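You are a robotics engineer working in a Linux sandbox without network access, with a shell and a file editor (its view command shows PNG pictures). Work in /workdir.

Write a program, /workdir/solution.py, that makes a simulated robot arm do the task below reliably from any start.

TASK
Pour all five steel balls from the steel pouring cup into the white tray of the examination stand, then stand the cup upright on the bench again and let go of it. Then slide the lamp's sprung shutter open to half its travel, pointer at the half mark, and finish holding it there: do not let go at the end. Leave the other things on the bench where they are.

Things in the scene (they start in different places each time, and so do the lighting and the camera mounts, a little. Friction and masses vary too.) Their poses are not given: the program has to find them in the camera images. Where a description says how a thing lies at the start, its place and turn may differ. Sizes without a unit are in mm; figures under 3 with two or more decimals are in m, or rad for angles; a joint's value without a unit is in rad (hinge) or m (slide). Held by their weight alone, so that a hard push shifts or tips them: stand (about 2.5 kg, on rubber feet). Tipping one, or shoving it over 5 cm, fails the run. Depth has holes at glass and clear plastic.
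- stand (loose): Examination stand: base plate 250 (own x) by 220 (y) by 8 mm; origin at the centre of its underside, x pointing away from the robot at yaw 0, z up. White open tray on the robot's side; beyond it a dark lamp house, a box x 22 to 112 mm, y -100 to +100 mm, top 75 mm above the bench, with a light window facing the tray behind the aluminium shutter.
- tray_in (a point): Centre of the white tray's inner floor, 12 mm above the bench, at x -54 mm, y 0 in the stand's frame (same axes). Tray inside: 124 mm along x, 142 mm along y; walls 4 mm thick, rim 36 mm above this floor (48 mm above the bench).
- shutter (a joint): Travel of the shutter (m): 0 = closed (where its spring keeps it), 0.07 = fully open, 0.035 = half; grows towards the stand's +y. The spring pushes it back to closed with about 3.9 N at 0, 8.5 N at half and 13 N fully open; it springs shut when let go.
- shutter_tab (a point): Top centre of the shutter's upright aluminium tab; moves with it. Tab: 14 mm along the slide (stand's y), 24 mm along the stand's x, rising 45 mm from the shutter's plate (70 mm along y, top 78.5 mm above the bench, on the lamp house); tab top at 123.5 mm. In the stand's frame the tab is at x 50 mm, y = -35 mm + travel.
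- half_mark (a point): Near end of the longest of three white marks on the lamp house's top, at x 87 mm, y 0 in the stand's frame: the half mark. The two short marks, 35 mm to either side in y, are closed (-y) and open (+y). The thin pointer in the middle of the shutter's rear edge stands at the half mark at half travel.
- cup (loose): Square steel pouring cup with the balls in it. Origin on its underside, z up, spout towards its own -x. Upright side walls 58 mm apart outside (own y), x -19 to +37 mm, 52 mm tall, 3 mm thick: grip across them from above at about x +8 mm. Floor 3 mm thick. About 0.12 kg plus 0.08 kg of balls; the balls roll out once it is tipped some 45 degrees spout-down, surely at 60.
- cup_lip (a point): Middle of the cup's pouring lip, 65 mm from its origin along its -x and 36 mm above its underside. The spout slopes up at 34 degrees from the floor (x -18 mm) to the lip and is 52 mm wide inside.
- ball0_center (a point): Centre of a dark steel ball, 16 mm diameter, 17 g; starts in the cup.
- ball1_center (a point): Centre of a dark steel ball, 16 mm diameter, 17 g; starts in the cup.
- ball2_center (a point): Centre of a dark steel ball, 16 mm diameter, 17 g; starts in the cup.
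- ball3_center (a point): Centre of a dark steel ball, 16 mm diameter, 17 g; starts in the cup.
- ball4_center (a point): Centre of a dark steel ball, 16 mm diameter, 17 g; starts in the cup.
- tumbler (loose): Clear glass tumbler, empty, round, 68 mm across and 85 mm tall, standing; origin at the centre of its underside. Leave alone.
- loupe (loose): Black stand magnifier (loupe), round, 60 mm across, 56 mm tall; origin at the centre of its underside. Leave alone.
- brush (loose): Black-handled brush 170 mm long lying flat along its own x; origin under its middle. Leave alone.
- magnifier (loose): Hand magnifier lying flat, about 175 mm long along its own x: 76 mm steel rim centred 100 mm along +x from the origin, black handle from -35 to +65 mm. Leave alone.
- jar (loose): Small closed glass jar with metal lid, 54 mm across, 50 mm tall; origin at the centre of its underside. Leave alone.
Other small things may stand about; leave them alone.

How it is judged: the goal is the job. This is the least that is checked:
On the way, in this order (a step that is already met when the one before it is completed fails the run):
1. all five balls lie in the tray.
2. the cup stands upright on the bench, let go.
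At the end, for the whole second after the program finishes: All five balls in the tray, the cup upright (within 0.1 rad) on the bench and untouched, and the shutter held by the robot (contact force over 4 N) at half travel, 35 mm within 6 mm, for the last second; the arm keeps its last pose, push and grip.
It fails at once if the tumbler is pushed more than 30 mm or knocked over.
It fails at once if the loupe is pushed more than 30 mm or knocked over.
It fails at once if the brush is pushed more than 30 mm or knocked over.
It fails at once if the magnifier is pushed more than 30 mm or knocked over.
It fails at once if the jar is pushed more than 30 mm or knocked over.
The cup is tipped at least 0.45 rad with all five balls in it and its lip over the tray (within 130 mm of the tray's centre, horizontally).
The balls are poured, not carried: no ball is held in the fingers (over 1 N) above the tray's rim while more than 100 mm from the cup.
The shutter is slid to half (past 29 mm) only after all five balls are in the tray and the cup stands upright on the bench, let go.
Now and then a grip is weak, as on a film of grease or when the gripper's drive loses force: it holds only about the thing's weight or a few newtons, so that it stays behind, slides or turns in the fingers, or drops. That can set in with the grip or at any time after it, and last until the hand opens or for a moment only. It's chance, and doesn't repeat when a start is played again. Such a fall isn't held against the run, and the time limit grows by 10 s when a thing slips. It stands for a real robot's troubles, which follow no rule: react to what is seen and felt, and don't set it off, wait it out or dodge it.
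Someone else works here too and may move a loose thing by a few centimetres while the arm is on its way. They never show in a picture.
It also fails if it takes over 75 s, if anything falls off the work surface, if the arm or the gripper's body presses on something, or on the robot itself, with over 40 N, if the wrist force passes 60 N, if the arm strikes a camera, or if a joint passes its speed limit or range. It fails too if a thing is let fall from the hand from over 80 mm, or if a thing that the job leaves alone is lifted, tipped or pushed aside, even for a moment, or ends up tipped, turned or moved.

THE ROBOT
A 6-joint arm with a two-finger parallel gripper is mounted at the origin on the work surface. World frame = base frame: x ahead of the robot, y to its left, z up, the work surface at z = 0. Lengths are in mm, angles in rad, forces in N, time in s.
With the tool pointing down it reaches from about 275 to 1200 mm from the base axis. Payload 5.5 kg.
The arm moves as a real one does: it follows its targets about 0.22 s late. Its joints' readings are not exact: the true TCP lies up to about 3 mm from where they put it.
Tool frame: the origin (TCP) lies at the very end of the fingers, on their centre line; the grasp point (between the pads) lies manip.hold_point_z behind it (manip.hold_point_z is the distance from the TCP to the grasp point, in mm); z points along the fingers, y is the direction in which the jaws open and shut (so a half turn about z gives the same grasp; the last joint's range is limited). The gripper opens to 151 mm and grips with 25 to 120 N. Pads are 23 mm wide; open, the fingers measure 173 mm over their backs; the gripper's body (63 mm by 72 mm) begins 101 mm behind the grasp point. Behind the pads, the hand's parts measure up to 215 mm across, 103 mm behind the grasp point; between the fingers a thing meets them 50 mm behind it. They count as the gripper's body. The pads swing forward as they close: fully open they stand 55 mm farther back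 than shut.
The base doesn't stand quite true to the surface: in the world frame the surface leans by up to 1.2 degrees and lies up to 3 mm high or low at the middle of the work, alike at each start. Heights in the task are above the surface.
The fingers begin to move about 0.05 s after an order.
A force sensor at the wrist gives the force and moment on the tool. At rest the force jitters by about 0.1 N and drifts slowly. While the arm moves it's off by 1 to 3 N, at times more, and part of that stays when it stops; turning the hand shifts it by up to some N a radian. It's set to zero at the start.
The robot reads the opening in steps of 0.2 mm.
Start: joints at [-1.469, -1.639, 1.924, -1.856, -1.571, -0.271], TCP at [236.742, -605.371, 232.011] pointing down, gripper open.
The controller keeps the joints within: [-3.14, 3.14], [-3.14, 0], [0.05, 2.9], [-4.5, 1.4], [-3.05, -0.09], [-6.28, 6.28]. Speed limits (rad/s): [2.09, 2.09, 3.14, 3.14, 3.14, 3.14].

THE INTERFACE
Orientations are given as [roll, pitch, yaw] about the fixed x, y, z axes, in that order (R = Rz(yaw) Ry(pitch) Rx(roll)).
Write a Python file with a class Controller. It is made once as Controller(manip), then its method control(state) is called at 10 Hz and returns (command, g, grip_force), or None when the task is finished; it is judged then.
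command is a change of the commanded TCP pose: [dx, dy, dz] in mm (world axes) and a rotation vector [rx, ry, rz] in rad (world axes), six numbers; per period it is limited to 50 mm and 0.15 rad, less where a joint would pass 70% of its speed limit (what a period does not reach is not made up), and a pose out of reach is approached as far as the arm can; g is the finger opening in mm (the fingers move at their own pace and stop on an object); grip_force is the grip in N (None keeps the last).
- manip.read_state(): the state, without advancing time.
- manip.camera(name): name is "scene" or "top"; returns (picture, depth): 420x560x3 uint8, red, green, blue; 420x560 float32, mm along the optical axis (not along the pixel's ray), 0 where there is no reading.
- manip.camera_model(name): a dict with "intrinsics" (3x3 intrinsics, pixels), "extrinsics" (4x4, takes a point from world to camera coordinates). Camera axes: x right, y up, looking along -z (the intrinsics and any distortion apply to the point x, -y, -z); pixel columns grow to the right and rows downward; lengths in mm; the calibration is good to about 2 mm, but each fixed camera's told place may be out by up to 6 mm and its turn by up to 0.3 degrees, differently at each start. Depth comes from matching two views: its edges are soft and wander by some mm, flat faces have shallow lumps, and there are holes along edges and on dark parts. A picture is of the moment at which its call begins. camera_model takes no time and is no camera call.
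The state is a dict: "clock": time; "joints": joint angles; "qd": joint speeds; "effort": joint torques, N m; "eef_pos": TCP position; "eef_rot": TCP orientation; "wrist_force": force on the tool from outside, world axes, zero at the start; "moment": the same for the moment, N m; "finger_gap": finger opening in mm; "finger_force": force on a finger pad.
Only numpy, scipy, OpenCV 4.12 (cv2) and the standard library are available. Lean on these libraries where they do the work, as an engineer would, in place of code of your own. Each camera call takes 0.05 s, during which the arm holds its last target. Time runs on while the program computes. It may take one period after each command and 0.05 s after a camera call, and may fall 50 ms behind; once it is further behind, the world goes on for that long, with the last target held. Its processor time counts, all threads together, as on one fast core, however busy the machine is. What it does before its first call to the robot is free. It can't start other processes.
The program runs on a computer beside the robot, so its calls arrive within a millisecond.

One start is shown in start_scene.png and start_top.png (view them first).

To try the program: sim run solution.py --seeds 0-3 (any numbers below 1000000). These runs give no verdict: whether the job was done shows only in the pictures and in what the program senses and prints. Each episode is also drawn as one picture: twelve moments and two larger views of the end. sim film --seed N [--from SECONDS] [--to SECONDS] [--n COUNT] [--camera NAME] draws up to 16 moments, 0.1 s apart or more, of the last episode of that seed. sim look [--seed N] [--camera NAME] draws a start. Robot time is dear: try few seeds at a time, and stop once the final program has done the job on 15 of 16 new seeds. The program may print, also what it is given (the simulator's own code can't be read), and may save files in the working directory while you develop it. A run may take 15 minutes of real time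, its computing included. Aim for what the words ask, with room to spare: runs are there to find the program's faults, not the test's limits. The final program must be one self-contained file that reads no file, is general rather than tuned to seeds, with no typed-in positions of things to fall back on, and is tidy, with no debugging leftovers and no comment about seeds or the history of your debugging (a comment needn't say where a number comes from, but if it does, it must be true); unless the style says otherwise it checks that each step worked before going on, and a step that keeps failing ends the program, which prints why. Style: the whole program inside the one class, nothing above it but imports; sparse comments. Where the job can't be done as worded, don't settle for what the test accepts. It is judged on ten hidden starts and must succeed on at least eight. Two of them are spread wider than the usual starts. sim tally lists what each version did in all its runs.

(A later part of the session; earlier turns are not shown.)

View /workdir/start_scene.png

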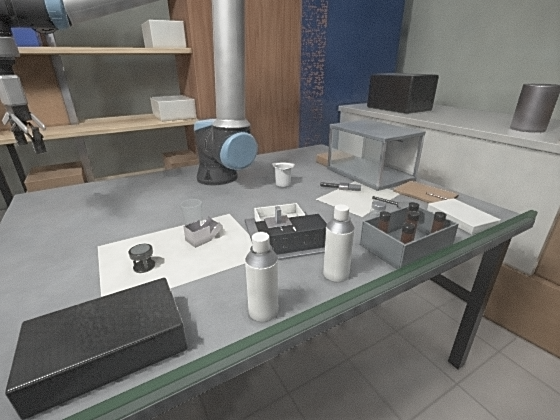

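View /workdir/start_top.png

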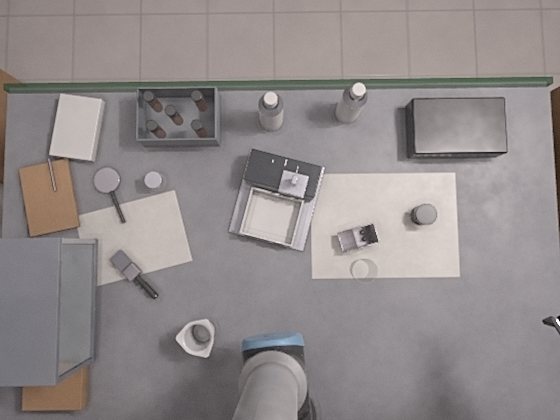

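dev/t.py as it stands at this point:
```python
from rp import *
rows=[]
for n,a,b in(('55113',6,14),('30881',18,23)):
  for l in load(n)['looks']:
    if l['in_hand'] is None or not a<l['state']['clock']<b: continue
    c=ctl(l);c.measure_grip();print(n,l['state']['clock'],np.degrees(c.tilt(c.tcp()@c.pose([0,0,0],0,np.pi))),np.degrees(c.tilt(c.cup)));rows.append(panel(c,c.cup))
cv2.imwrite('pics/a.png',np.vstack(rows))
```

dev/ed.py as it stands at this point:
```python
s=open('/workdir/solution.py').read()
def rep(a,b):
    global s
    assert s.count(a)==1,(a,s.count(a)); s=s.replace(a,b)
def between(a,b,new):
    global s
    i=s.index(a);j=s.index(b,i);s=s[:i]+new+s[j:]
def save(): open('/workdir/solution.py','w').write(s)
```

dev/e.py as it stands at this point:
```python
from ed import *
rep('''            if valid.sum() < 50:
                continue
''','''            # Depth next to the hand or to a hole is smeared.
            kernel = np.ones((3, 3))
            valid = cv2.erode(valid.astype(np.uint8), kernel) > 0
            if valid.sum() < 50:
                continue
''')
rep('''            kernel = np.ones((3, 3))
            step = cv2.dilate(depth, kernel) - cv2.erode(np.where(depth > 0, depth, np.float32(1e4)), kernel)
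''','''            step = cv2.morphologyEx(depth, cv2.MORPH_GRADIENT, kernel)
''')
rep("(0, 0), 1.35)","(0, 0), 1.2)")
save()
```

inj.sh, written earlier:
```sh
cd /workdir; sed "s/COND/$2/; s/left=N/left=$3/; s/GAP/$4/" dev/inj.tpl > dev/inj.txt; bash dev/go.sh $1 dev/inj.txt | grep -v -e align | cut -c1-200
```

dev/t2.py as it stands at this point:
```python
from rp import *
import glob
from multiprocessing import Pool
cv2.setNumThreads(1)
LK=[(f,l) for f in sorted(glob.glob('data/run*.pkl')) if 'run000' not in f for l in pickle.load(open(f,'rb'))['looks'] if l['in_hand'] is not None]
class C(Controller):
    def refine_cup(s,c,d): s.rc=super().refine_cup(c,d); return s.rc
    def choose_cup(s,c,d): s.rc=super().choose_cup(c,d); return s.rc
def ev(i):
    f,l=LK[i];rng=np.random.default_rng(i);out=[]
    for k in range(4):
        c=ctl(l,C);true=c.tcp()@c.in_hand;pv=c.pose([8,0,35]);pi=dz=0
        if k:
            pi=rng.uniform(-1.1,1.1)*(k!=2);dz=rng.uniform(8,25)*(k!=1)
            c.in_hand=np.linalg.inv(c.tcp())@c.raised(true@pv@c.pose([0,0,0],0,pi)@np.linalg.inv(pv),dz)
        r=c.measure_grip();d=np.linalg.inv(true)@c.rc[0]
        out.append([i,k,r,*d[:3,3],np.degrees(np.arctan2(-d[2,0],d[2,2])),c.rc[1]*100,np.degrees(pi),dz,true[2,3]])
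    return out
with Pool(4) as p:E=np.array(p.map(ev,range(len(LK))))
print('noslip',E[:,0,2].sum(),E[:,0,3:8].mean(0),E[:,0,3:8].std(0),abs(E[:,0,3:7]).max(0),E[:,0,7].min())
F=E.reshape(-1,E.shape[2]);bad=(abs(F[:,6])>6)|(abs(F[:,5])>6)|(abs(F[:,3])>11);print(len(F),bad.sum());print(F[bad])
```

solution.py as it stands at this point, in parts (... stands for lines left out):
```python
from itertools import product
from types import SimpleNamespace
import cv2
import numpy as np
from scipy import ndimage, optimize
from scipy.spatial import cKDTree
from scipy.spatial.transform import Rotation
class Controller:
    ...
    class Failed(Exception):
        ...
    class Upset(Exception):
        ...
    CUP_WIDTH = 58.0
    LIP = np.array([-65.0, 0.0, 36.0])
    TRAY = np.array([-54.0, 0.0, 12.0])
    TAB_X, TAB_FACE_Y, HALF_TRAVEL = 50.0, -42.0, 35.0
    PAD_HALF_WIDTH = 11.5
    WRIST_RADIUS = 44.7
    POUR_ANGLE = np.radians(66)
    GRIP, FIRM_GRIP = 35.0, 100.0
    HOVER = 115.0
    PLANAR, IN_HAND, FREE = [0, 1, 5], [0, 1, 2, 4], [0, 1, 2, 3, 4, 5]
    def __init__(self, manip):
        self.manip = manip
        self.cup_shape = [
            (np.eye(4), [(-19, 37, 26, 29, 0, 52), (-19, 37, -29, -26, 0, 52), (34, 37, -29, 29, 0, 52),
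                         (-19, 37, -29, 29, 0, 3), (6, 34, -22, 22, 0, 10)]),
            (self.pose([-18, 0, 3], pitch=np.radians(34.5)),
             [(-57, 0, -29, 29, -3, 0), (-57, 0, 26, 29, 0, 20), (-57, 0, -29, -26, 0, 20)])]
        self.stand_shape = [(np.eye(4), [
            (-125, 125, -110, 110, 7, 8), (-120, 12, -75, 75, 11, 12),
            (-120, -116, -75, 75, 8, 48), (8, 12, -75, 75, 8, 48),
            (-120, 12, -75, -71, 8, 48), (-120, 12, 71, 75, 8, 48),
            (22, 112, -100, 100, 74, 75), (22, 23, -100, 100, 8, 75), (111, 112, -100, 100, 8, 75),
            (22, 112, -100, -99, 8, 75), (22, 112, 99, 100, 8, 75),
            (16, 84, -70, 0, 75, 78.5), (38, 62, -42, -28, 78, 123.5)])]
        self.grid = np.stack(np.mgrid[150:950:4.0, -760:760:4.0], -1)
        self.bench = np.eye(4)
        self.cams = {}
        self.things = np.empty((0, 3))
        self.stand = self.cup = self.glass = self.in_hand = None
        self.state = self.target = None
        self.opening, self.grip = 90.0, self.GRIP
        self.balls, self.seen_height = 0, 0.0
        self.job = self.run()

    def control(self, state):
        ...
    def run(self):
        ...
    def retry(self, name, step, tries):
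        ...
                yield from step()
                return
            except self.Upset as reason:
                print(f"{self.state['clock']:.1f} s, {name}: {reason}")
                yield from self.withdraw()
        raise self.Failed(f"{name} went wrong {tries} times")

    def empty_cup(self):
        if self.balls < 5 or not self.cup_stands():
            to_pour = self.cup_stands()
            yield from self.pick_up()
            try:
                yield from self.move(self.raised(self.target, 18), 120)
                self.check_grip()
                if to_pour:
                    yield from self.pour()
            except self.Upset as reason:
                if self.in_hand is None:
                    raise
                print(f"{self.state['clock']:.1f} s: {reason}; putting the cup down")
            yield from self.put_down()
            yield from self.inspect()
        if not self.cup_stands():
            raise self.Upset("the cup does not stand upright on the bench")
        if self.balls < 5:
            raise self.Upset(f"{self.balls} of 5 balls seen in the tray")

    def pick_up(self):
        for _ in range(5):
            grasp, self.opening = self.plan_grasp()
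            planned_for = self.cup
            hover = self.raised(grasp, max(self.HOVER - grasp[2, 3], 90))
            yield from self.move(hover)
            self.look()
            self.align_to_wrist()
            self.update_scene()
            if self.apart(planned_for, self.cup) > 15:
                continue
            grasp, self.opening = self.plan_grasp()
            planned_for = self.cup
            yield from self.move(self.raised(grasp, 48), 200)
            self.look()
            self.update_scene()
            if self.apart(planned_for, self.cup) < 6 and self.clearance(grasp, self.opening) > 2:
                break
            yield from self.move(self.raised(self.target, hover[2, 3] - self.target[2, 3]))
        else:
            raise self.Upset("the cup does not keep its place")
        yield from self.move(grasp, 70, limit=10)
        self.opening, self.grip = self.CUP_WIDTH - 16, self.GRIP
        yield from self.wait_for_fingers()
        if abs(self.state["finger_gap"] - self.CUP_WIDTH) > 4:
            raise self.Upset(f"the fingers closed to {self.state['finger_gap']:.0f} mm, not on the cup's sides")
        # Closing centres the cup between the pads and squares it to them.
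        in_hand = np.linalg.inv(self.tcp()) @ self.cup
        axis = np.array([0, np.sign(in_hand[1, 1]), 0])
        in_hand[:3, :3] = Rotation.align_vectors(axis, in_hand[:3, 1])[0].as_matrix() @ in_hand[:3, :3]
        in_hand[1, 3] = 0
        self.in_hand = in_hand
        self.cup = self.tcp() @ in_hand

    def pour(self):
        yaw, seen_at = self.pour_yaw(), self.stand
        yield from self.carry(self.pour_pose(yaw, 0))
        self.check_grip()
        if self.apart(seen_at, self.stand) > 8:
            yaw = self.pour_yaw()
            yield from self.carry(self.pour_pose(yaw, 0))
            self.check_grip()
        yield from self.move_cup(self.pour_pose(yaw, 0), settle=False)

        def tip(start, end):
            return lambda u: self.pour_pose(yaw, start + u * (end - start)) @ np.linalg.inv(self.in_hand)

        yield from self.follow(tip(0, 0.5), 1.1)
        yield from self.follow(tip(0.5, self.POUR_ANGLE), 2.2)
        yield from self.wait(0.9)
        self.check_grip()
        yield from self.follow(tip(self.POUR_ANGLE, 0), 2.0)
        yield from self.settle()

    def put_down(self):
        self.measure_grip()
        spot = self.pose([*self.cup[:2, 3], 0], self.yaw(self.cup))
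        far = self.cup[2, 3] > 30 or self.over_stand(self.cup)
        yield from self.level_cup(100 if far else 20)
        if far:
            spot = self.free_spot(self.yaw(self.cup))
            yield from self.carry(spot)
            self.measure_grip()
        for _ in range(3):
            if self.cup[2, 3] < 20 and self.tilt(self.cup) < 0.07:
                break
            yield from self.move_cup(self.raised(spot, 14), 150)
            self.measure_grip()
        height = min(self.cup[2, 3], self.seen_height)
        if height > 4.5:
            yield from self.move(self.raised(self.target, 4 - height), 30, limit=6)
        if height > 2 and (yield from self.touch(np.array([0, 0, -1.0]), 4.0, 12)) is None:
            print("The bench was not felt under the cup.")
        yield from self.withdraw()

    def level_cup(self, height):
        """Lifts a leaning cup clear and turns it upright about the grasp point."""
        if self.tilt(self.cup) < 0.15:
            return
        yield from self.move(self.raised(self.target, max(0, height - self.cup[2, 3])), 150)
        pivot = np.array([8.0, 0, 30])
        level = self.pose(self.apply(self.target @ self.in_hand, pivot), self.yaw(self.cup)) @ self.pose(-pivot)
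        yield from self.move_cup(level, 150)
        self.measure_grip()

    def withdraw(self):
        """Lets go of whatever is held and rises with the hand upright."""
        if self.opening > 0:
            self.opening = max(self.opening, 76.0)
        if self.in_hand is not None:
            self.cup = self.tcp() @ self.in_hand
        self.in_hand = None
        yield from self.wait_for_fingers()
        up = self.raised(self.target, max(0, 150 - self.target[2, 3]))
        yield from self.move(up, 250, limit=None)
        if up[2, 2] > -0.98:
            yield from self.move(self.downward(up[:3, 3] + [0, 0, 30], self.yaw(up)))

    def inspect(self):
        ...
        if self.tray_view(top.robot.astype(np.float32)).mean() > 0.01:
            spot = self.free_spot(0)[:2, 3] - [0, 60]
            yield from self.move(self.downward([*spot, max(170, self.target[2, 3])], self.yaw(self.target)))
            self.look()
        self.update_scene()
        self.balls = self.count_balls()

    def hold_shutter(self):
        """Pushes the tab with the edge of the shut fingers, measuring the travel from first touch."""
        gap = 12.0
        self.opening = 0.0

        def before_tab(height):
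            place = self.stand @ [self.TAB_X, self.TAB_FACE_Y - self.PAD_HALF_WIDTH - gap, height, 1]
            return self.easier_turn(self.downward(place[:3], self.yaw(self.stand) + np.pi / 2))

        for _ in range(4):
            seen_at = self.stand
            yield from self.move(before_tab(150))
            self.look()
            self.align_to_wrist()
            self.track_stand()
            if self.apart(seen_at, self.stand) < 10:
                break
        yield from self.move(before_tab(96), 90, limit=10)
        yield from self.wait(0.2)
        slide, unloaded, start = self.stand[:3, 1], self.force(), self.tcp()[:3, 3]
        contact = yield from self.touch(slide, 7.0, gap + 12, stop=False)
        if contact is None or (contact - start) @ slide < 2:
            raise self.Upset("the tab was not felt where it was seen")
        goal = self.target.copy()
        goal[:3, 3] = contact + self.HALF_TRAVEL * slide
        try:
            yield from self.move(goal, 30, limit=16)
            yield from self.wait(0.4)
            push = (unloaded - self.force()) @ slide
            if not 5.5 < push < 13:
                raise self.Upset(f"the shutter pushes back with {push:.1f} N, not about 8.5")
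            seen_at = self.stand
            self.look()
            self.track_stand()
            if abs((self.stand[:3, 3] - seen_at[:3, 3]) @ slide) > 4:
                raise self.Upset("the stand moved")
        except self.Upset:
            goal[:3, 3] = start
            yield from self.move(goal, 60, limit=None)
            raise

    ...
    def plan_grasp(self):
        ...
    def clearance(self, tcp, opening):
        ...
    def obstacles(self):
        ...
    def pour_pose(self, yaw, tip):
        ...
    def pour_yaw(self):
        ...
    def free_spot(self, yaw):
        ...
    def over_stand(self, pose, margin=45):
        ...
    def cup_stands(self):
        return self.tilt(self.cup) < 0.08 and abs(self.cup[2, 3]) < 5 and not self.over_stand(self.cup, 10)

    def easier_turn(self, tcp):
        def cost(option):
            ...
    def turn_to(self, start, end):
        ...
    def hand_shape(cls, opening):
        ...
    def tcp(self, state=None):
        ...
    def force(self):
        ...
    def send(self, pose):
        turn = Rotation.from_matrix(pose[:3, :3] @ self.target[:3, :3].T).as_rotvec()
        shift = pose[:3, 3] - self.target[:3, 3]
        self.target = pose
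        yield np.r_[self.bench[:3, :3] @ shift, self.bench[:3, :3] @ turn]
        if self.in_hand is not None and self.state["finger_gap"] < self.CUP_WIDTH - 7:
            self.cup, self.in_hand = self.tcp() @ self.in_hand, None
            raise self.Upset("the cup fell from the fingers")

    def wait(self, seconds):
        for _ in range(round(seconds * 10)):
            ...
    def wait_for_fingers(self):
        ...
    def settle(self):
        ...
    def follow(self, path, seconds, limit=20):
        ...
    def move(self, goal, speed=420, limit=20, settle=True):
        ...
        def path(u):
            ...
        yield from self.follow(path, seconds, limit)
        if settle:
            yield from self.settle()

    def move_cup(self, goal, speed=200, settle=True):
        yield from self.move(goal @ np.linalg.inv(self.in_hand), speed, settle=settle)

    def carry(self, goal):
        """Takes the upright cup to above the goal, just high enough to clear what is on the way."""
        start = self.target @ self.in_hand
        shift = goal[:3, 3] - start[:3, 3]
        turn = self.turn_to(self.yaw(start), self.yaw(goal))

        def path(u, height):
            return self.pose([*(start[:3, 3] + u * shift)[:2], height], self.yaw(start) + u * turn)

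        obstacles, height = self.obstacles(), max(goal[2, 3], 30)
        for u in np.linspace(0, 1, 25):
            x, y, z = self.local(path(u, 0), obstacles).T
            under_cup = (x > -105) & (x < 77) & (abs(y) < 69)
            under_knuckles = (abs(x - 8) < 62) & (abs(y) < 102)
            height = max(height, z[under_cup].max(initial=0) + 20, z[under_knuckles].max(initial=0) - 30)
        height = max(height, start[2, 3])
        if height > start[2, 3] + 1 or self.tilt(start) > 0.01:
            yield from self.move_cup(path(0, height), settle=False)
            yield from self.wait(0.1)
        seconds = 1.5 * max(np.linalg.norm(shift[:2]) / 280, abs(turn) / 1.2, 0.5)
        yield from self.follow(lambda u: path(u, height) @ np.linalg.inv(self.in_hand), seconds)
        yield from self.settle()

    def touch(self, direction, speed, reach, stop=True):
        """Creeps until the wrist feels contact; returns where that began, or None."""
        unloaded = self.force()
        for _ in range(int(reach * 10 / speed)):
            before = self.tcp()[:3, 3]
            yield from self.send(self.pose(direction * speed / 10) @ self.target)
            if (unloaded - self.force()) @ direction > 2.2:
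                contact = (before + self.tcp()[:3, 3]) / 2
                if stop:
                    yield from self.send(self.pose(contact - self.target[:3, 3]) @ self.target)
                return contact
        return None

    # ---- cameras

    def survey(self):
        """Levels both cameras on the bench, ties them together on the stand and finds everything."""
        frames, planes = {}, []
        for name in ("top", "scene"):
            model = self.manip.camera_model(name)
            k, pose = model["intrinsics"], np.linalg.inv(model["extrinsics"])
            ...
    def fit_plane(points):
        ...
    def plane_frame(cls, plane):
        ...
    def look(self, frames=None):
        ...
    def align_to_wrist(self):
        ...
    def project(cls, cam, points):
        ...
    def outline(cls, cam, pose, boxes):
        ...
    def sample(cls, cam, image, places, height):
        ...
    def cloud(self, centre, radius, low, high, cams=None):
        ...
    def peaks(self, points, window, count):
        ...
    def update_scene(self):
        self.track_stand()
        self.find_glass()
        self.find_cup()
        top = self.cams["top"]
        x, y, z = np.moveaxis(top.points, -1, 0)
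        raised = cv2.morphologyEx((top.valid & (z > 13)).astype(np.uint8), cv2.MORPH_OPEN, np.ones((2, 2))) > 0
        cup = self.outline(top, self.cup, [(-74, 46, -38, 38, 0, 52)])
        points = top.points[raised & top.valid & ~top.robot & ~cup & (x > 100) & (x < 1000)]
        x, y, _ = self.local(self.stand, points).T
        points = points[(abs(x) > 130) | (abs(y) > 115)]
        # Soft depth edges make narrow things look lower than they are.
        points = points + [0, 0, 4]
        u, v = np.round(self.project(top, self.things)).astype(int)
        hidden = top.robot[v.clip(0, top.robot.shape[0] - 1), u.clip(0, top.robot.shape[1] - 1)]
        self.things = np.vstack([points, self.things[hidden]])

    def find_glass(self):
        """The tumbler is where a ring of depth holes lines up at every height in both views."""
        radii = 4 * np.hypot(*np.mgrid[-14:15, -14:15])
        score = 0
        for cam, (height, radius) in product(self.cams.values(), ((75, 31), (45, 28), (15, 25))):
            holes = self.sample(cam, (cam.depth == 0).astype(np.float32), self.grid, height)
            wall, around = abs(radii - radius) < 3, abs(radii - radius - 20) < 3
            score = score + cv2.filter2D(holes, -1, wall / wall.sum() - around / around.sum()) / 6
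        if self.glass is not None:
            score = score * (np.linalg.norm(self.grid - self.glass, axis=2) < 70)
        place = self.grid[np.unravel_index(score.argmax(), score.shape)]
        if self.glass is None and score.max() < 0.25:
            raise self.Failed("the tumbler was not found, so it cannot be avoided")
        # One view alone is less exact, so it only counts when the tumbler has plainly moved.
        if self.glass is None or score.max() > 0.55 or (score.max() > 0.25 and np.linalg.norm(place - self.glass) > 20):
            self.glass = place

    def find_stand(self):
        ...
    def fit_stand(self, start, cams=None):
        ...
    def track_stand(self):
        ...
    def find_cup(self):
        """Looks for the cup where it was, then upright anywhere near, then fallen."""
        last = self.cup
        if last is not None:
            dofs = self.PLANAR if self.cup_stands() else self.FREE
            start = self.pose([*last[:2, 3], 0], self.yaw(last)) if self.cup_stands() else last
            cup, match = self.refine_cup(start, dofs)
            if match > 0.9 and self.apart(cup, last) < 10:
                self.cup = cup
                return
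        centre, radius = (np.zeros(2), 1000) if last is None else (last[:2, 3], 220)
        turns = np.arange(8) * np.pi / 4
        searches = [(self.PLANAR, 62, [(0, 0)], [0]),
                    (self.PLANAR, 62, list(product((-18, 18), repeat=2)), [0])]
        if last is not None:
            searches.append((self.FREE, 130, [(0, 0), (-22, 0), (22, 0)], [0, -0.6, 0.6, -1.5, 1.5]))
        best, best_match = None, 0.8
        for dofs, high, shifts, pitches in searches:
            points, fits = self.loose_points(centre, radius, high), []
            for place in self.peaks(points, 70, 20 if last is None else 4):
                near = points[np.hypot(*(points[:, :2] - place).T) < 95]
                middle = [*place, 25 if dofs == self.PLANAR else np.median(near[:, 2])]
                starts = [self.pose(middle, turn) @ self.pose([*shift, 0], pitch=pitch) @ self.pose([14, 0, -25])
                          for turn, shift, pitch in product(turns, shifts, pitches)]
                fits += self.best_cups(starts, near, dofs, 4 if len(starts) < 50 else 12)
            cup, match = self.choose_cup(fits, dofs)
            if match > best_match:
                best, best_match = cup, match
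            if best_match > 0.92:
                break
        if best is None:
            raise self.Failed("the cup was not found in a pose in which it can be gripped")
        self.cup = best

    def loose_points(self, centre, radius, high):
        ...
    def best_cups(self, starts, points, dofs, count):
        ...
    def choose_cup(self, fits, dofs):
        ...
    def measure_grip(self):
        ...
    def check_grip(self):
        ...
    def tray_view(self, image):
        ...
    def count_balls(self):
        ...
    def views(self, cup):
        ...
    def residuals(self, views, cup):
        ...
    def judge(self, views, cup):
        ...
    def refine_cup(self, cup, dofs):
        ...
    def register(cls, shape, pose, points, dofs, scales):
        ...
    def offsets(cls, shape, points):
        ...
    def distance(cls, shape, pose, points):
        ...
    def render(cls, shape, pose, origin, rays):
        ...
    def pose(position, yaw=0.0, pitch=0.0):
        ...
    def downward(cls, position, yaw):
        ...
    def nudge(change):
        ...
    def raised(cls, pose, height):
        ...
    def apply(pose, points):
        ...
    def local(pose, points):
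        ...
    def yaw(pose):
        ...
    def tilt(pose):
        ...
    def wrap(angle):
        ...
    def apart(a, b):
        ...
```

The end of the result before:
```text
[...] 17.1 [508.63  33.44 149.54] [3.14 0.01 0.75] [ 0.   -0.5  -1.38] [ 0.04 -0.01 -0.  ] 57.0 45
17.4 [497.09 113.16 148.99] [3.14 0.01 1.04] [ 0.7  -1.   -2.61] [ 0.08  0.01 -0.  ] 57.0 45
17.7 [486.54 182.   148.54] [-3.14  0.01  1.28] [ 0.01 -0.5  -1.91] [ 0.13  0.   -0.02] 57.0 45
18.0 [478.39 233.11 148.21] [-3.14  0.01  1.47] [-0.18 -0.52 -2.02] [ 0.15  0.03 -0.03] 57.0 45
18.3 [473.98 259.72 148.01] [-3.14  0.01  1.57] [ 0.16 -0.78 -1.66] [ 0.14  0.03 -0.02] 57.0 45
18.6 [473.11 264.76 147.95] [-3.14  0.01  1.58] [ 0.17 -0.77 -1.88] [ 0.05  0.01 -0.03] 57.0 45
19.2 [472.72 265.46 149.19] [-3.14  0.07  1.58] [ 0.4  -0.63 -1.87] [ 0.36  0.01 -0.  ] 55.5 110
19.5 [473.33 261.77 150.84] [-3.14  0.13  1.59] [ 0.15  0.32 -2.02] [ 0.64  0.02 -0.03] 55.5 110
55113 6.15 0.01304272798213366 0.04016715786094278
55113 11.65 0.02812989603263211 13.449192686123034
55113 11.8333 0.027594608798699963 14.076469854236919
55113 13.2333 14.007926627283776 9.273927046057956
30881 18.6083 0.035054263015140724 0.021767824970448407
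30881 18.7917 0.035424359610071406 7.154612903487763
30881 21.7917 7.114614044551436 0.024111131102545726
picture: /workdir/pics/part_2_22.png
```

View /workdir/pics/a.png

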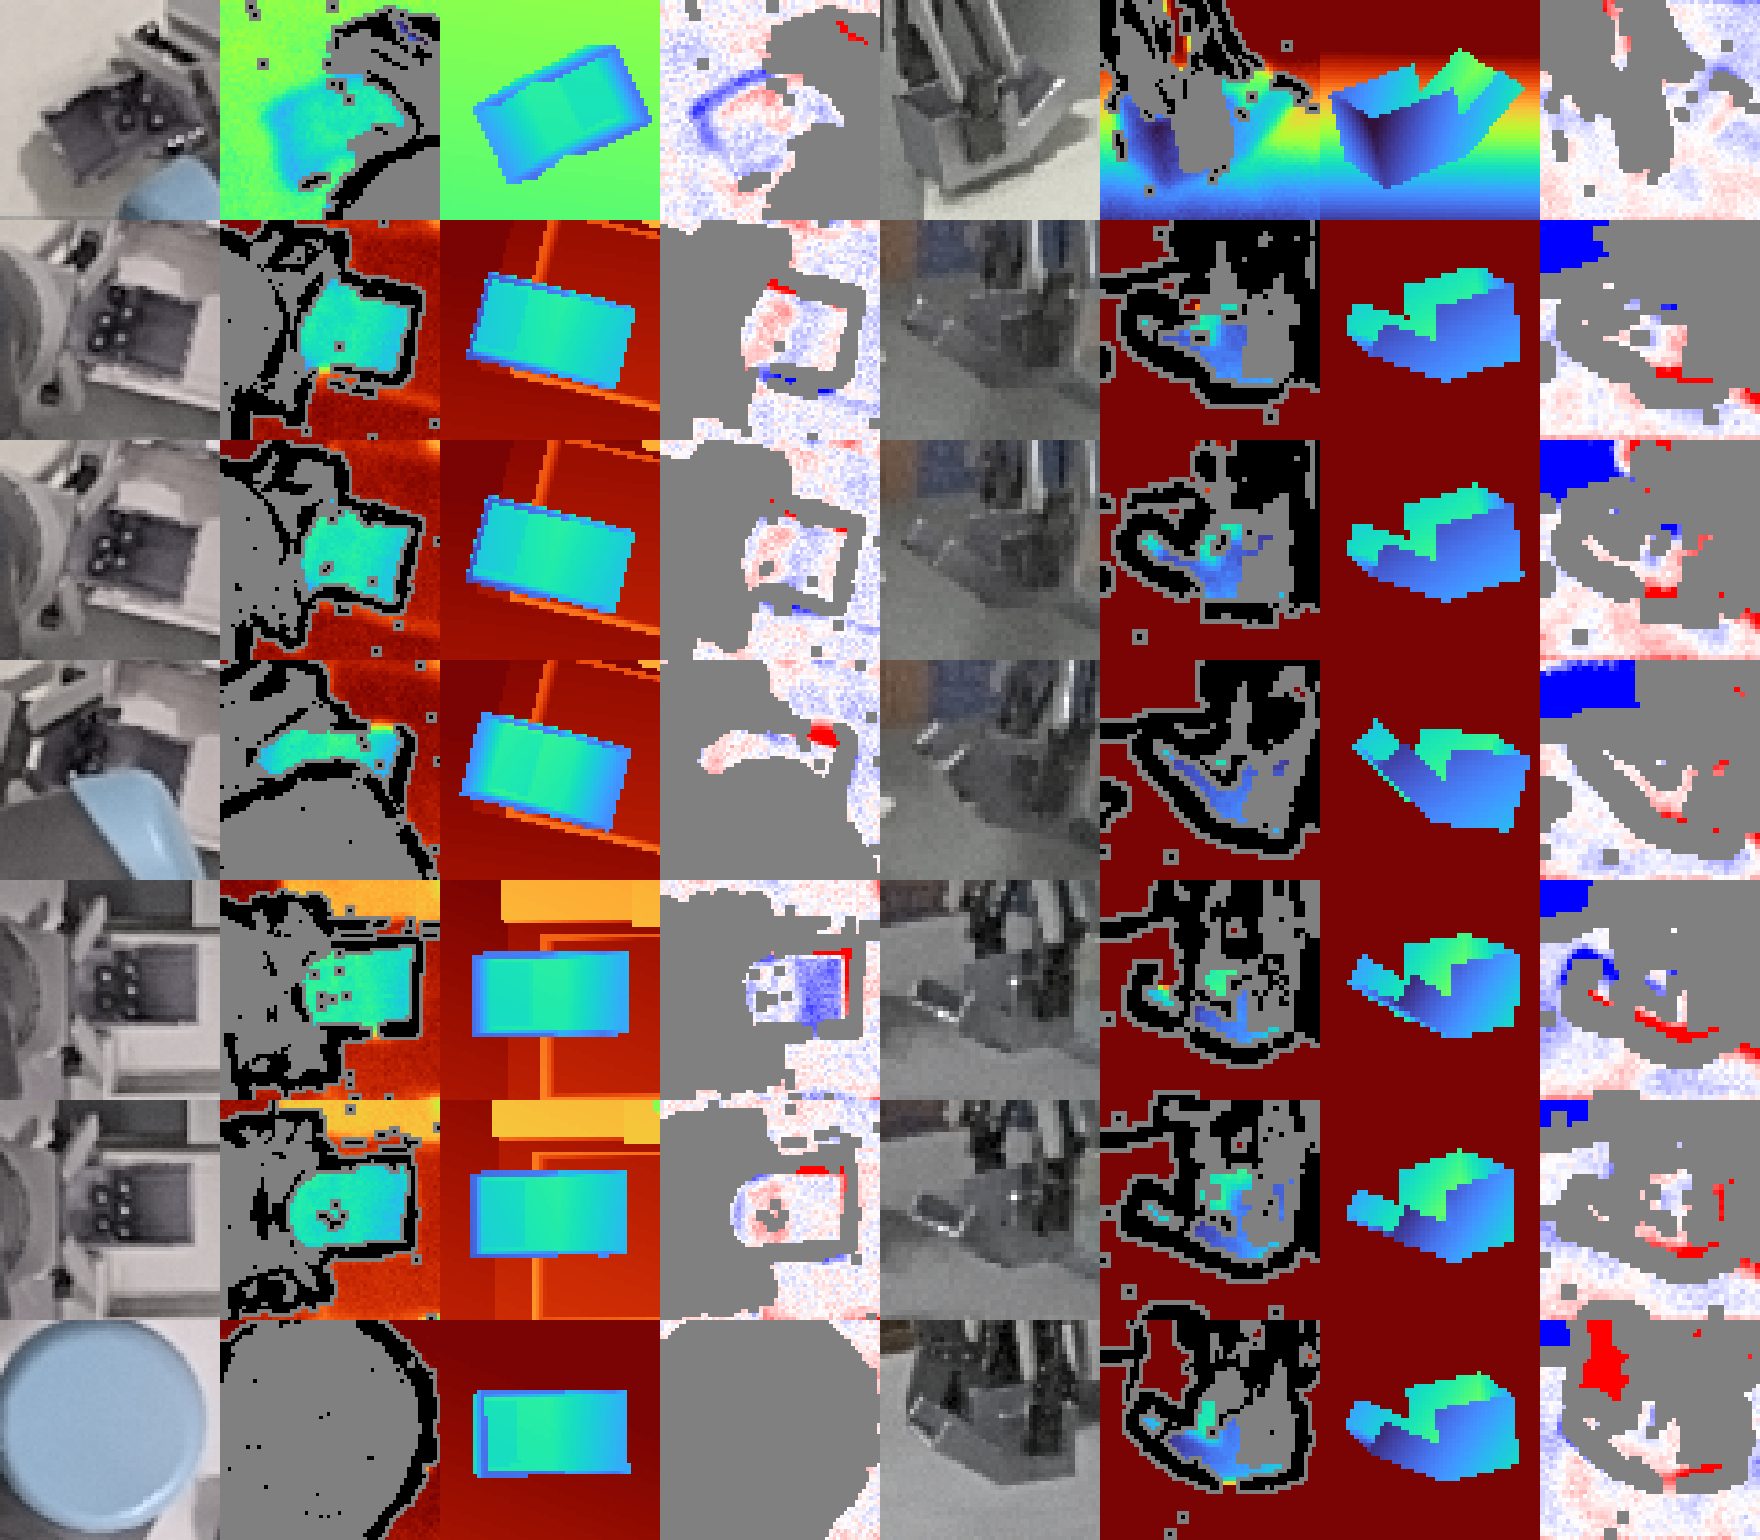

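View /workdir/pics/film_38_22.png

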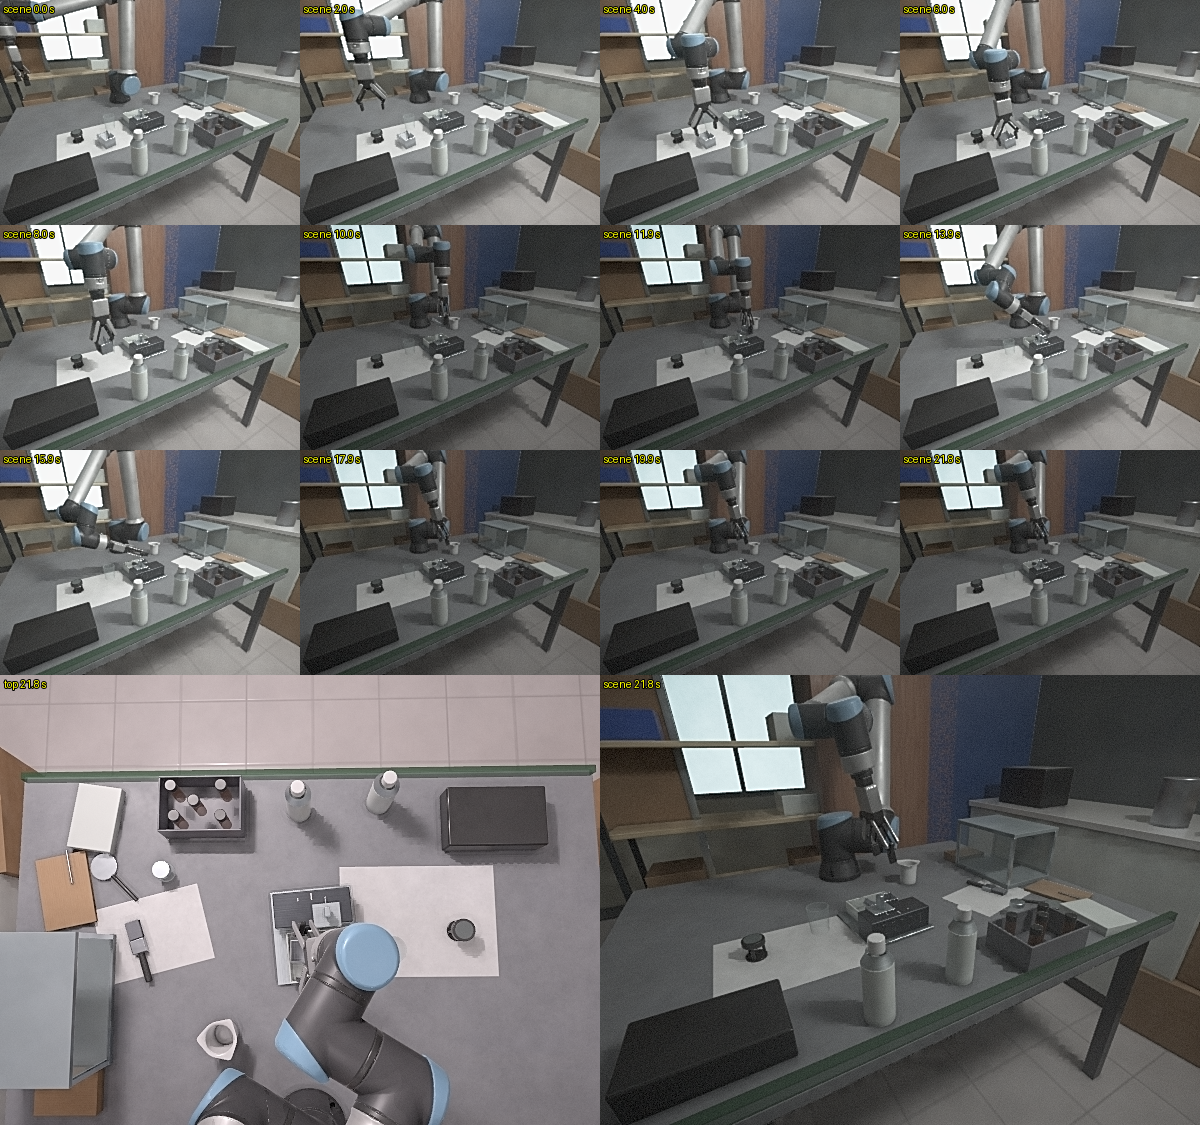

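```bash
cd /workdir; cat > dev/t.py <<'E'
import pickle,glob,numpy as np
for f in sorted(glob.glob('data/run*.pkl')):
    S=pickle.load(open(f,'rb'))['st'];k=[s for s in S if 55<s['finger_gap']<58.5 and s['finger_force']>5]
    if len(k)<20: continue
    F=np.array([s['finger_force'] for s in k[2:130]]);print(f,F[0].round(1),(F.min()-F[0]).round(1),(F.max()-F[0]).round(1))
E
python3 dev/t.py
cat > dev/e.py <<'E'
from ed import *
between("    def empty_cup(self):","        if not self.cup_stands():\n            raise",'''    def empty_cup(self):
        if self.cup_lost:
            yield from self.inspect()
        if self.balls < 5 or not self.cup_stands():
            to_pour = self.cup_stands()
            yield from self.pick_up()
            self.cup_lost = True
            try:
                self.pad_force = self.state["finger_force"] if to_pour else None
                yield from self.move(self.raised(self.target, 18), 120)
                self.check_grip()
                if to_pour:
                    yield from self.pour()
            except self.Upset as reason:
                if self.in_hand is None:
                    raise
                print(f"{self.state['clock']:.1f} s: {reason}; putting the cup down")
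                self.grip = self.FIRM_GRIP
            finally:
                self.pad_force = None
            yield from self.put_down()
            yield from self.inspect()
''')
rep("        self.balls, self.seen_height = 0, 0.0\n","        self.balls, self.seen_height, self.cup_lost = 0, 0.0, False\n")
rep("self.glass = self.in_hand = None","self.glass = self.in_hand = self.pad_force = None")
rep('''self.POUR_ANGLE, 0), 2.0)
        yield from self.settle()
''','''self.POUR_ANGLE, 0), 2.0)
''')
rep('''    def put_down(self):
''','''    def put_down(self):
        yield from self.settle()
''')
rep('''            raise self.Upset("the cup fell from the fingers")
''','''            raise self.Upset("the cup fell from the fingers")
        if self.pad_force and abs(self.state["finger_force"] - self.pad_force) > 5:
            raise self.Upset("the cup is felt to shift in the fingers")
''')
rep('''        if self.in_hand is not None:
            self.cup = self.tcp() @ self.in_hand
''','''        if self.in_hand is not None:
            self.cup = self.tcp() @ self.in_hand
''')
rep('''        up = self.raised(self.target, max(0, 150 - self.target[2, 3]))
''','''        height = 150 if self.over_stand(self.target) else self.HOVER
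        up = self.raised(self.target, max(0, height - self.target[2, 3]))
''')
between("        self.look()\n        top = self.cams[\"top\"]\n        if self.tray_view","    def hold_shutter",'''        self.look()
        hidden = self.tray_view(self.cams["top"].robot.astype(np.float32)).mean() > 0.01
        if hidden or not self.update_scene():
            yield from self.move(self.raised(self.target, max(0, 160 - self.target[2, 3])), settle=False)
            lowest = min(self.cup[1, 3], self.stand[1, 3], self.cams["top"].pose[1, 3])
            aside = [max(self.target[0, 3], 380), max(lowest - 270, -620), 200]
            yield from self.move(self.downward(aside, self.yaw(self.target)))
            self.look()
            if not self.update_scene():
                raise self.Failed("the cup was not found in a pose in which it can be gripped")
        self.balls, self.cup_lost = self.count_balls(), False

''')
rep('''        if best is None:
            raise self.Failed("the cup was not found in a pose in which it can be gripped")
        self.cup = best
''','''        if best is not None:
            self.cup = best
        return best is not None
''')
rep('''                self.cup = cup
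                return
''','''                self.cup = cup
                return True
''')
rep('''        self.track_stand()
        self.find_glass()
        self.find_cup()
''','''        """Updates everything on the bench from the last pictures; returns whether the cup was found."""
        self.track_stand()
        self.find_glass()
        if not self.find_cup():
            return False
''')
between("        points = top.points[raised &","    def find_glass",'''        holes = cv2.morphologyEx((top.depth == 0).astype(np.uint8), cv2.MORPH_OPEN, np.ones((7, 7))) > 0
        rays, origin = top.rays[holes & ~top.robot & ~cup], top.pose[:3, 3]
        # Soft depth edges make narrow things look lower than they are; what is clear gives no height at all.
        points = np.vstack([top.points[raised & top.valid & ~top.robot & ~cup] + [0, 0, 4],
                            origin + rays * (56 - origin[2]) / rays[:, 2:]])
        x, y, _ = self.local(self.stand, points).T
        points = points[((abs(x) > 130) | (abs(y) > 115)) & (points[:, 0] > 100) & (points[:, 0] < 1000)]
        u, v = np.round(self.project(top, self.things)).astype(int)
        hidden = top.robot[v.clip(0, top.robot.shape[0] - 1), u.clip(0, top.robot.shape[1] - 1)]
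        self.things = np.vstack([points, self.things[hidden]])
        return True

''')
rep("        x, y, z = np.moveaxis(top.points, -1, 0)\n        raised = cv2.morphologyEx((top.valid & (z > 13)).astype(np.uint8), cv2.MORPH_OPEN, np.ones((2, 2))) > 0\n",
"        raised = (top.valid & (top.points[..., 2] > 13)).astype(np.uint8)\n        raised = cv2.morphologyEx(raised, cv2.MORPH_OPEN, np.ones((2, 2))) > 0\n")
rep("> 0.4\n        self.update_scene()\n","> 0.4\n        if not self.update_scene():\n            raise self.Failed(\"the cup was not found\")\n")
rep('''            self.update_scene()
            if self.apart(planned_for, self.cup) > 15:
''','''            if not self.update_scene():
                self.cup_lost = True
                raise self.Upset("the cup is not in sight")
            if self.apart(planned_for, self.cup) > 15:
''')
rep("self.over_stand(self.cup, 10)","self.over_stand(self.cup, 0)")
between("    def carry(self, goal):","    def touch",'''    def carry(self, goal):
        """Takes the upright cup to the goal, round or over what is in the way, as low as it can."""
        start = self.target @ self.in_hand
        shift = (goal - start)[:2, 3]
        turn = self.turn_to(self.yaw(start), self.yaw(goal))
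        obstacles, steps = self.obstacles(), np.linspace(0, 1, 31)

        def place(u, bow, height=0.0):
            sideways = 4 * u * (1 - u) * bow * np.array([-shift[1], shift[0]])
            return self.pose([*(start[:2, 3] + u * shift + sideways), height], self.yaw(start) + u * turn)

        routes = []
        for bow in (0, 0.15, -0.15, 0.3, -0.3):
            places = [place(u, bow) for u in steps]
            line = np.array([pose[:2, 3] for pose in places])
            length = np.linalg.norm(np.diff(line, axis=0), axis=1).sum()
            needs = np.array([self.safe_height(pose, obstacles) for pose in places])
            needs[[0, -1]] = np.maximum(needs[[0, -1]], [start[2, 3], goal[2, 3]])
            heights = (needs - 0.7 * np.hypot(length, 80 * turn) * abs(steps - steps[:, None])).max(1)
            cramped = max(0, 340 - np.linalg.norm(line, axis=1).min())
            routes.append((heights.mean() + 0.5 * heights.max() + 0.1 * length + 5 * cramped, bow, length, heights))
        _, bow, length, heights = min(routes, key=lambda route: route[0])

        def path(u):
            return place(u, bow, np.interp(u, steps, heights)) @ np.linalg.inv(self.in_hand)

        if self.apart(path(0), self.target) > 1:
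            yield from self.move(path(0), 200, settle=False)
        yield from self.follow(path, 1.5 * max(length / 280, abs(turn) / 1.2, 0.5))
        yield from self.settle()

    def safe_height(self, place, obstacles):
        """How high the held cup must be here, with room for things that have been moved since they were seen."""
        x, y, z = self.local(place, obstacles).T
        under_cup = (x > -105) & (x < 77) & (abs(y) < 69)
        under_knuckles = (abs(x - 8) < 62) & (abs(y) < 102)
        return max(z[under_cup].max(initial=15) + 20, z[under_knuckles].max(initial=0) - 30)

''')
save()
E
python3 dev/e.py; python3 - <<'E'
s=open('/workdir/dev/wrap.txt').read()
s=s.replace("a=s.cup; super().find_cup(); s.p(","a=s.cup; r=super().find_cup(); s.p(r,").replace("'stand',s.stand[:2,3])","'stand',s.stand[:2,3]); return r")
open('/workdir/dev/wrap.txt','w').write(s)
E
cat > dev/t3.py <<'E'
exec(open('dev/off.py').read().split('for i,d')[0])
class C(Controller):
    def follow(s,path,sec,limit=20):
        if sec>2: print('   ',round(sec,1),np.array([(path(u)@s.in_hand)[2,3] for u in np.linspace(0,1,16)]).astype(int))
        s.target=path(1);return;yield
    def settle(s): return;yield
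for i,d in enumerate(ds):
    c=C(M(d));c.state=d['state'];c.survey();g,o=c.plan_grasp();c.in_hand=np.linalg.inv(g)@c.cup;c.target=c.raised(g,18);print(i,c.local(c.cup,g[:3,3]),o,c.clearance(g,o).round())
    t=time.time();y=c.pour_yaw();list(c.carry(c.pour_pose(y,0)));list(c.carry(c.free_spot(y)))
print(time.time()-t)
E
OMP_NUM_THREADS=1 python3 dev/t3.py
```

```text
data/run000.pkl 85.4 -0.3 0.0
data/run148.pkl 38.3 -0.5 0.0
data/run17396.pkl 38.1 -0.1 0.4
data/run18937.pkl 38.3 -0.1 0.2
data/run30881.pkl 38.3 -0.4 72.1
data/run33364.pkl 38.5 -0.1 0.1
data/run38094.pkl 38.5 -0.2 0.0
data/run39973.pkl 37.8 -1.0 0.0
data/run40747.pkl 38.8 -0.1 0.2
data/run45511.pkl 36.8 0.0 0.3
data/run46523.pkl 38.0 -0.1 0.3
data/run4791.pkl 38.0 -1.0 1.1
data/run51801.pkl 38.0 -0.1 0.1
data/run55113.pkl 38.4 -17.6 71.0
data/run58683.pkl 36.8 0.0 0.2
data/run60482.pkl 37.0 -0.3 0.0
data/run62459.pkl 38.1 -0.1 0.2
data/run63067.pkl 37.8 -0.9 0.0
0 [ 8. -0.  6.] 90.0 16.0
    2.7 [ 56  80 105 105 105 104 105 105 105  92  68  68  68  68  68  68]
    2.1 [68 67 67 67 67 67 67 67 67 67 67 49 35 35 35 35]
1 [ 8.  0. 12.] 90.0 11.0
    3.4 [105  73  42  35  35  35  35  35  35  52  68  68  68  68  68  68]
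    2.8 [68 68 68 68 68 68 68 68 43 35 35 35 35 35 35 35]
2 [8. 0. 6.] 90.0 16.0
    3.3 [105  89  81  81  81  81  66  36  35  52  68  68  68  68  68  68]
    2.4 [68 82 93 93 93 98 98 98 95 95 73 52 35 35 35 35]
3 [ 8. -0.  6.] 90.0 24.0
    2.4 [37 46 60 68 68 68 67 67 68 68 68 68 68 67 68 68]
4 [ 8. -0.  6.] 90.0 100.0
    3.7 [35 35 42 76 83 83 83 64 35 35 51 68 68 68 68 68]
5 [ 8. -0.  6.] 90.0 36.0
    2.7 [76 76 86 86 81 61 38 44 68 68 68 68 68 68 68 68]
    2.1 [68 68 68 68 68 68 68 68 68 58 40 35 35 35 35 35]
6 [8. 0. 6.] 90.0 21.0
    2.9 [50 76 80 80 80 80 54 42 68 68 68 68 68 68 68 68]
    2.7 [68 68 68 68 68 68 68 56 59 77 65 41 35 35 35 35]
7 [8. 0. 6.] 90.0 13.0
    2.5 [37 35 35 35 35 35 35 44 68 68 68 68 67 68 68 68]
    2.0 [68 68 68 68 68 68 68 68 68 68 59 41 35 35 35 35]
8 [ 8. -0.  6.] 90.0 100.0
    2.7 [35 35 35 35 35 35 35 55 68 68 68 68 68 68 68 68]
    2.8 [68 68 68 68 68 68 68 56 35 35 35 35 35 35 35 35]
9 [ 8.  0. 24.] 90.0 8.0
10 [ 8. -0.  6.] 90.0 27.0
    3.0 [55 74 79 79 79 79 56 42 68 68 68 68 68 68 68 68]
    2.2 [68 68 68 68 68 68 68 68 68 75 95 75 79 79 60 41]
11 [8. 0. 6.] 90.0 100.0
    4.9 [ 35  35  35  57  84  84  84  40  35  35  73  99 143 143 143 121]
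    3.3 [121 129 143 143 143 129 100  72  62  90 105 105 105  90  62  40]
0.06979703903198242
```

```bash
cd /workdir; cat > dev/e.py <<'E'
from ed import *
rep('''        yield from self.follow(tip(0.5, self.POUR''','''        # From here the balls are rolling, and the tray is the safest place for them.
        self.pad_force = None
        yield from self.follow(tip(0.5, self.POUR''')
rep('''        yield from self.move(self.raised(self.target, max(0, height - self.cup[2, 3])), 150)
        pivot = np.array([8.0, 0, 30])
''','''        pivot = np.array([8.0, 0, 30])
        yield from self.move(self.raised(self.target, max(0, height - self.apply(self.cup, pivot)[2])), 150)
''')
rep("level_cup(100 if far else 20)","level_cup(125 if far else 55)")
save()
E
python3 dev/e.py; bash dev/inj.sh 22 "tip>62" 4 62;  bash dev/inj.sh 24 "tip>25" 4 62;  bash dev/inj.sh 25 "s.poured and tip<3 and d>150" 4 62; bash dev/inj.sh 26 "tip>48" 4 62
```

```text
seed 22: ran (22.42 s, 1.23 s of it while the program computed)
  peaks (forces smoothed over 0.04 s; joint_speed as a share of its limit): {'wrist_N': 8.76, 'joint_speed': 0.33}
  printed:
    run 48996
    0.6 True cup [ 605.1 -269.6    0. ] 12 tilt 0 m 1.00 d False glass [ 450. -212.] stand [491. -17.]
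    3.2 True cup [ 613.4 -270.8    0. ] 12 tilt 0 m 1.00 d 0.8 glass [ 459.  -212.9] stand [499.4 -17.7]
    4.5 True cup [ 613.3 -270.2    0. ] 12 tilt 0 m 1.00 d 0.7 glass [ 459.  -212.9] stand [500. -18.]
    6.3 grasped [8. 0. 6.] 90.0 50 57.408 39.11533534526825 [-0.3 -0.1  3.4]
    7.1 grip  [-1.3 -0.7  0.3] pitch 1.4 m 1.00 z 17 ff 39
    10.8 grip  [ 0.3 -2.7  2. ] pitch -3.5 m 0.97 z 68 ff 39
    14.1 INJECT [440.2  44.   86.6] 62
    14.7 s, pouring and standing the cup down: the cup fell from the fingers
    20.9 True cup [452.1  10.3  10. ] 100 tilt 3 m 0.98 d 113.5 glass [ 458. -216.] stand [499.3 -19.2]
    20.9 balls 5
    Stopped: there is no room for the fingers beside the cup
seed 22 drawn, picture: /workdir/pics/film_40_22.png
1 run
seed 24: ran (44.88 s, 3.78 s of it while the program computed)
  peaks (forces smoothed over 0.04 s; joint_speed as a share of its limit): {'wrist_N': 8.34, 'joint_speed': 0.4}; upsets: ['stand was moved 35 mm at 16.4 s']
  printed:
    run 16916
    0.6 True cup [ 471.7 -275.4    0. ] 94 tilt 0 m 0.98 d False glass [ 586. -228.] stand [496.3  28.1]
    2.9 True cup [ 474.6 -285.2    0. ] 95 tilt 0 m 0.99 d 0.8 glass [ 586. -236.] stand [498.7  18.2]
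    4.2 True cup [ 474.  -286.1    0. ] 95 tilt 0 m 0.99 d 1.0 glass [ 586. -236.] stand [498.7  17.3]
    6.0 grasped [ 8. -0.  6.] 75.0 12 57.408 38.47320020198822 [-0.4  0.2  4.2]
    6.2 s: the cup is felt to shift in the fingers; putting the cup down
    6.8 grip  [-0.7  0.8 -2. ] pitch 0.2 m 0.96 z 13 ff 106
    8.8 touch 4.0 [-0.9  1.   6.9]
    10.5 True cup [ 473.7 -286.7    0. ] 95 tilt 0 m 0.99 d 2.9 glass [ 586. -236.] stand [498.3  17.4]
    10.5 balls 0
    10.4 s, pouring and standing the cup down: 0 of 5 balls seen in the tray
    11.4 True cup [ 473.  -284.8    0. ] 96 tilt 0 m 1.00 d 1.8 glass [ 586. -236.] stand [498.1  18.8]
    12.7 True cup [ 473.5 -285.2    0. ] 96 tilt 0 m 0.97 d 0.7 glass [ 586. -236.] stand [498.6  17.6]
    14.4 grasped [ 8. -0.  6.] 75.0 13 57.408 38.315847516059875 [-0.6  1.   5.3]
    15.2 grip  [-2.2  1.5  0.5] pitch 0.8 m 0.95 z 17 ff 38
    18.6 grip  [ 1.  -0.1  0.2] pitch -3.6 m 0.95 z 68 ff 38
    20.3 grip  [-1.1  0.9 -2.9] pitch -0.1 m 0.98 z 98 ff 38
    21.8 INJECT [411.2  83.9  67.6] 25
    22.4 s, pouring and standing the cup down: the cup fell from the fingers
    28.5 True cup [410.6  12.5  25.9] 95 tilt 35 m 0.99 d 84.0 glass [ 586. -236.] stand [466.9   4.8]
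    28.5 balls 5
    31.1 False cup [412.4  14.2  25.9] 95 tilt 35 m 0.35 d 0.0 glass [ 590. -236.] stand [468.1   6.2]
    30.3 s, pouring and standing the cup down: the cup is not in sight
    34.4 True cup [412.   11.7  23.4] 97 tilt 31 m 0.99 d 6.3 glass [ 590. -236.] stand [468.2   6.3]
    34.4 balls 5
    36.9 False cup [412.2  12.4  23.4] 97 tilt 31 m 0.35 d 0.0 glass [ 590. -236.] stand [468.3   7.1]
    36.2 s, pouring and standing the cup down: the cup is not in sight
    39.9 True cup [413.6  13.1  25.2] 93 tilt 32 m 0.98 d 4.6 glass [ 590. -236.] stand [468.3   7.8]
    39.9 balls 5
    42.4 False cup [413.9  14.2  25.2] 93 tilt 32 m 0.32 d 0.0 glass [ 590. -232.] stand [469.2   7.6]
    41.7 s, pouring and standing the cup down: the cup is not in sight
    Stopped: pouring and standing the cup down went wrong 5 times
seed 24 drawn, picture: /workdir/pics/film_41_24.png
1 run
seed 25: ran (55.37 s, 1.07 s of it while the program computed)
  peaks (forces smoothed over 0.04 s; joint_speed as a share of its limit): {'wrist_N': 8.74, 'joint_speed': 0.5}
  printed:
    run 64887
    0.6 True cup [ 613.5 -196.9    0. ] -121 tilt 0 m 0.98 d False glass [ 550. -380.] stand [485.8 110.5]
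    3.3 True cup [ 617.8 -195.6    0. ] -121 tilt 0 m 0.97 d 1.4 glass [ 554. -380.] stand [490.8 110.1]
    4.6 True cup [ 617.5 -197.6    0. ] -122 tilt 0 m 1.00 d 2.0 glass [ 554. -380.] stand [490.6 110.4]
    6.4 grasped [8. 0. 6.] 90.0 91 57.408 38.51179003715515 [-0.5  0.3  3.3]
    7.2 grip  [-0.1  1.   0.9] pitch -1.5 m 0.99 z 17 ff 38
    11.5 grip  [-3.5 -3.  -2. ] pitch -0.0 m 0.98 z 86 ff 38
    16.1 grip  [-2.5  0.6 -1.6] pitch 0.5 m 0.99 z 91 ff 38
    18.7 grip  [-1.9 -1.  -1.2] pitch -0.3 m 1.00 z 68 ff 38
    20.3 INJECT [419.7 -39.9  53.7] 0
    20.9 s, pouring and standing the cup down: the cup fell from the fingers
    22.4 True cup [456.5 -79.6   0. ] 104 tilt 0 m 1.00 d 107.8 glass [ 554. -380.] stand [490.6 110.6]
    22.4 balls 4
    23.9 True cup [458.  -75.8   0. ] 102 tilt 0 m 0.99 d 2.1 glass [ 558. -376.] stand [492.7 113.7]
    25.2 True cup [459.2 -78.5   0. ] 104 tilt 0 m 1.00 d 3.2 glass [ 558. -376.] stand [492.5 113. ]
    27.1 grasped [8. 0. 6.] 90.0 40 57.408 37.68563210964203 [0.3 0.  3.9]
    28.0 grip  [ 0.3 -3.1  0.5] pitch 0.3 m 0.87 z 17 ff 37
    30.7 grip  [ 0.8 -0.2 -1.8] pitch -0.3 m 0.99 z 68 ff 37
    35.2 grip  [-0.8 -0.3 -2.6] pitch 0.4 m 0.97 z 91 ff 37
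    37.8 grip  [ 2.6 -1.5  0. ] pitch -2.9 m 0.98 z 68 ff 37
    41.0 grip  [ 1.1 -1.3  0.4] pitch 0.2 m 1.00 z 43 ff 37
    41.9 grip  [ 1.3 -1.2  0. ] pitch -1.3 m 0.98 z 14 ff 37
    44.2 touch 4.4 [-1.   0.8  6.6]
    45.9 True cup [ 608.1 -173.8    0. ] 83 tilt 0 m 0.99 d 2.6 glass [ 558. -376.] stand [492.5 114.1]
    45.9 balls 5
    51.6 touch 14.1 [-0.7 -4.3 -0.2]
    54.0 held [-1.4 -8.5  0.3]
    Done: five balls in the tray, cup standing, shutter held at half travel.
seed 25 drawn, picture: /workdir/pics/film_42_25.png
1 run
seed 26: ran (35.93 s, 1.93 s of it while the program computed)
  peaks (forces smoothed over 0.04 s; joint_speed as a share of its limit): {'wrist_N': 8.69, 'joint_speed': 0.59}
  printed:
    run 5667
    0.6 True cup [ 541.7 -401.     0. ] -111 tilt 0 m 0.99 d False glass [ 426. -204.] stand [570.8 143.9]
    2.8 True cup [ 545.  -407.1    0. ] -111 tilt 0 m 0.99 d 0.4 glass [ 430. -208.] stand [573.2 137.6]
    4.1 True cup [ 545.1 -406.     0. ] -111 tilt 0 m 0.99 d 1.1 glass [ 430. -208.] stand [573.1 138.1]
    5.9 grasped [8. 0. 6.] 90.0 100 57.408 38.61154854297638 [-0.1  0.   3.6]
    6.7 grip  [ 0.2 -0.2  0.7] pitch 0.8 m 0.99 z 17 ff 38
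    7.1 s: the cup is felt to shift in the fingers; putting the cup down
    7.5 grip  [ 3.1  0.  -3.1] pitch -2.4 m 0.99 z 34 ff 110
    9.8 grip  [ 1.8  0.9 -2.8] pitch -3.1 m 0.96 z 35 ff 110
    10.8 grip  [ 1.7  1.3 -3.4] pitch -2.8 m 0.96 z 14 ff 110
    12.5 touch 3.3 [-0.5  1.2  6. ]
    14.2 True cup [ 278.2 -303.4    0. ] -110 tilt 0 m 1.00 d 5.5 glass [ 430. -208.] stand [573.4 137.9]
    14.2 balls 0
    14.1 s, pouring and standing the cup down: 0 of 5 balls seen in the tray
    15.3 True cup [ 275.7 -305.     0. ] -111 tilt 0 m 0.99 d 1.1 glass [ 426. -212.] stand [571.  135.6]
    16.6 True cup [ 275.7 -305.8    0. ] -110 tilt 0 m 0.99 d 1.8 glass [ 426. -212.] stand [570.8 136.1]
    18.5 grasped [ 8. -0.  6.] 90.0 94 57.408 37.86822438240051 [ 0.1 -0.2  3.4]
    19.4 grip  [ 2.3 -0.9 -0.6] pitch -4.5 m 0.94 z 17 ff 38
    24.0 grip  [-8.7  2.2  3.9] pitch -6.5 m 0.96 z 68 ff 38
    26.7 INJECT [508.7 203.9  73.6] 49
    27.3 s, pouring and standing the cup down: the cup fell from the fingers
    34.5 True cup [470.9 369.8   8. ] 54 tilt 147 m 0.90 d 253.2 glass [ 426. -212.] stand [570.4 135.9]
    34.5 balls 5
    Stopped: the cup lies upside down
seed 26 drawn, picture: /workdir/pics/film_43_26.png
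1 run
```

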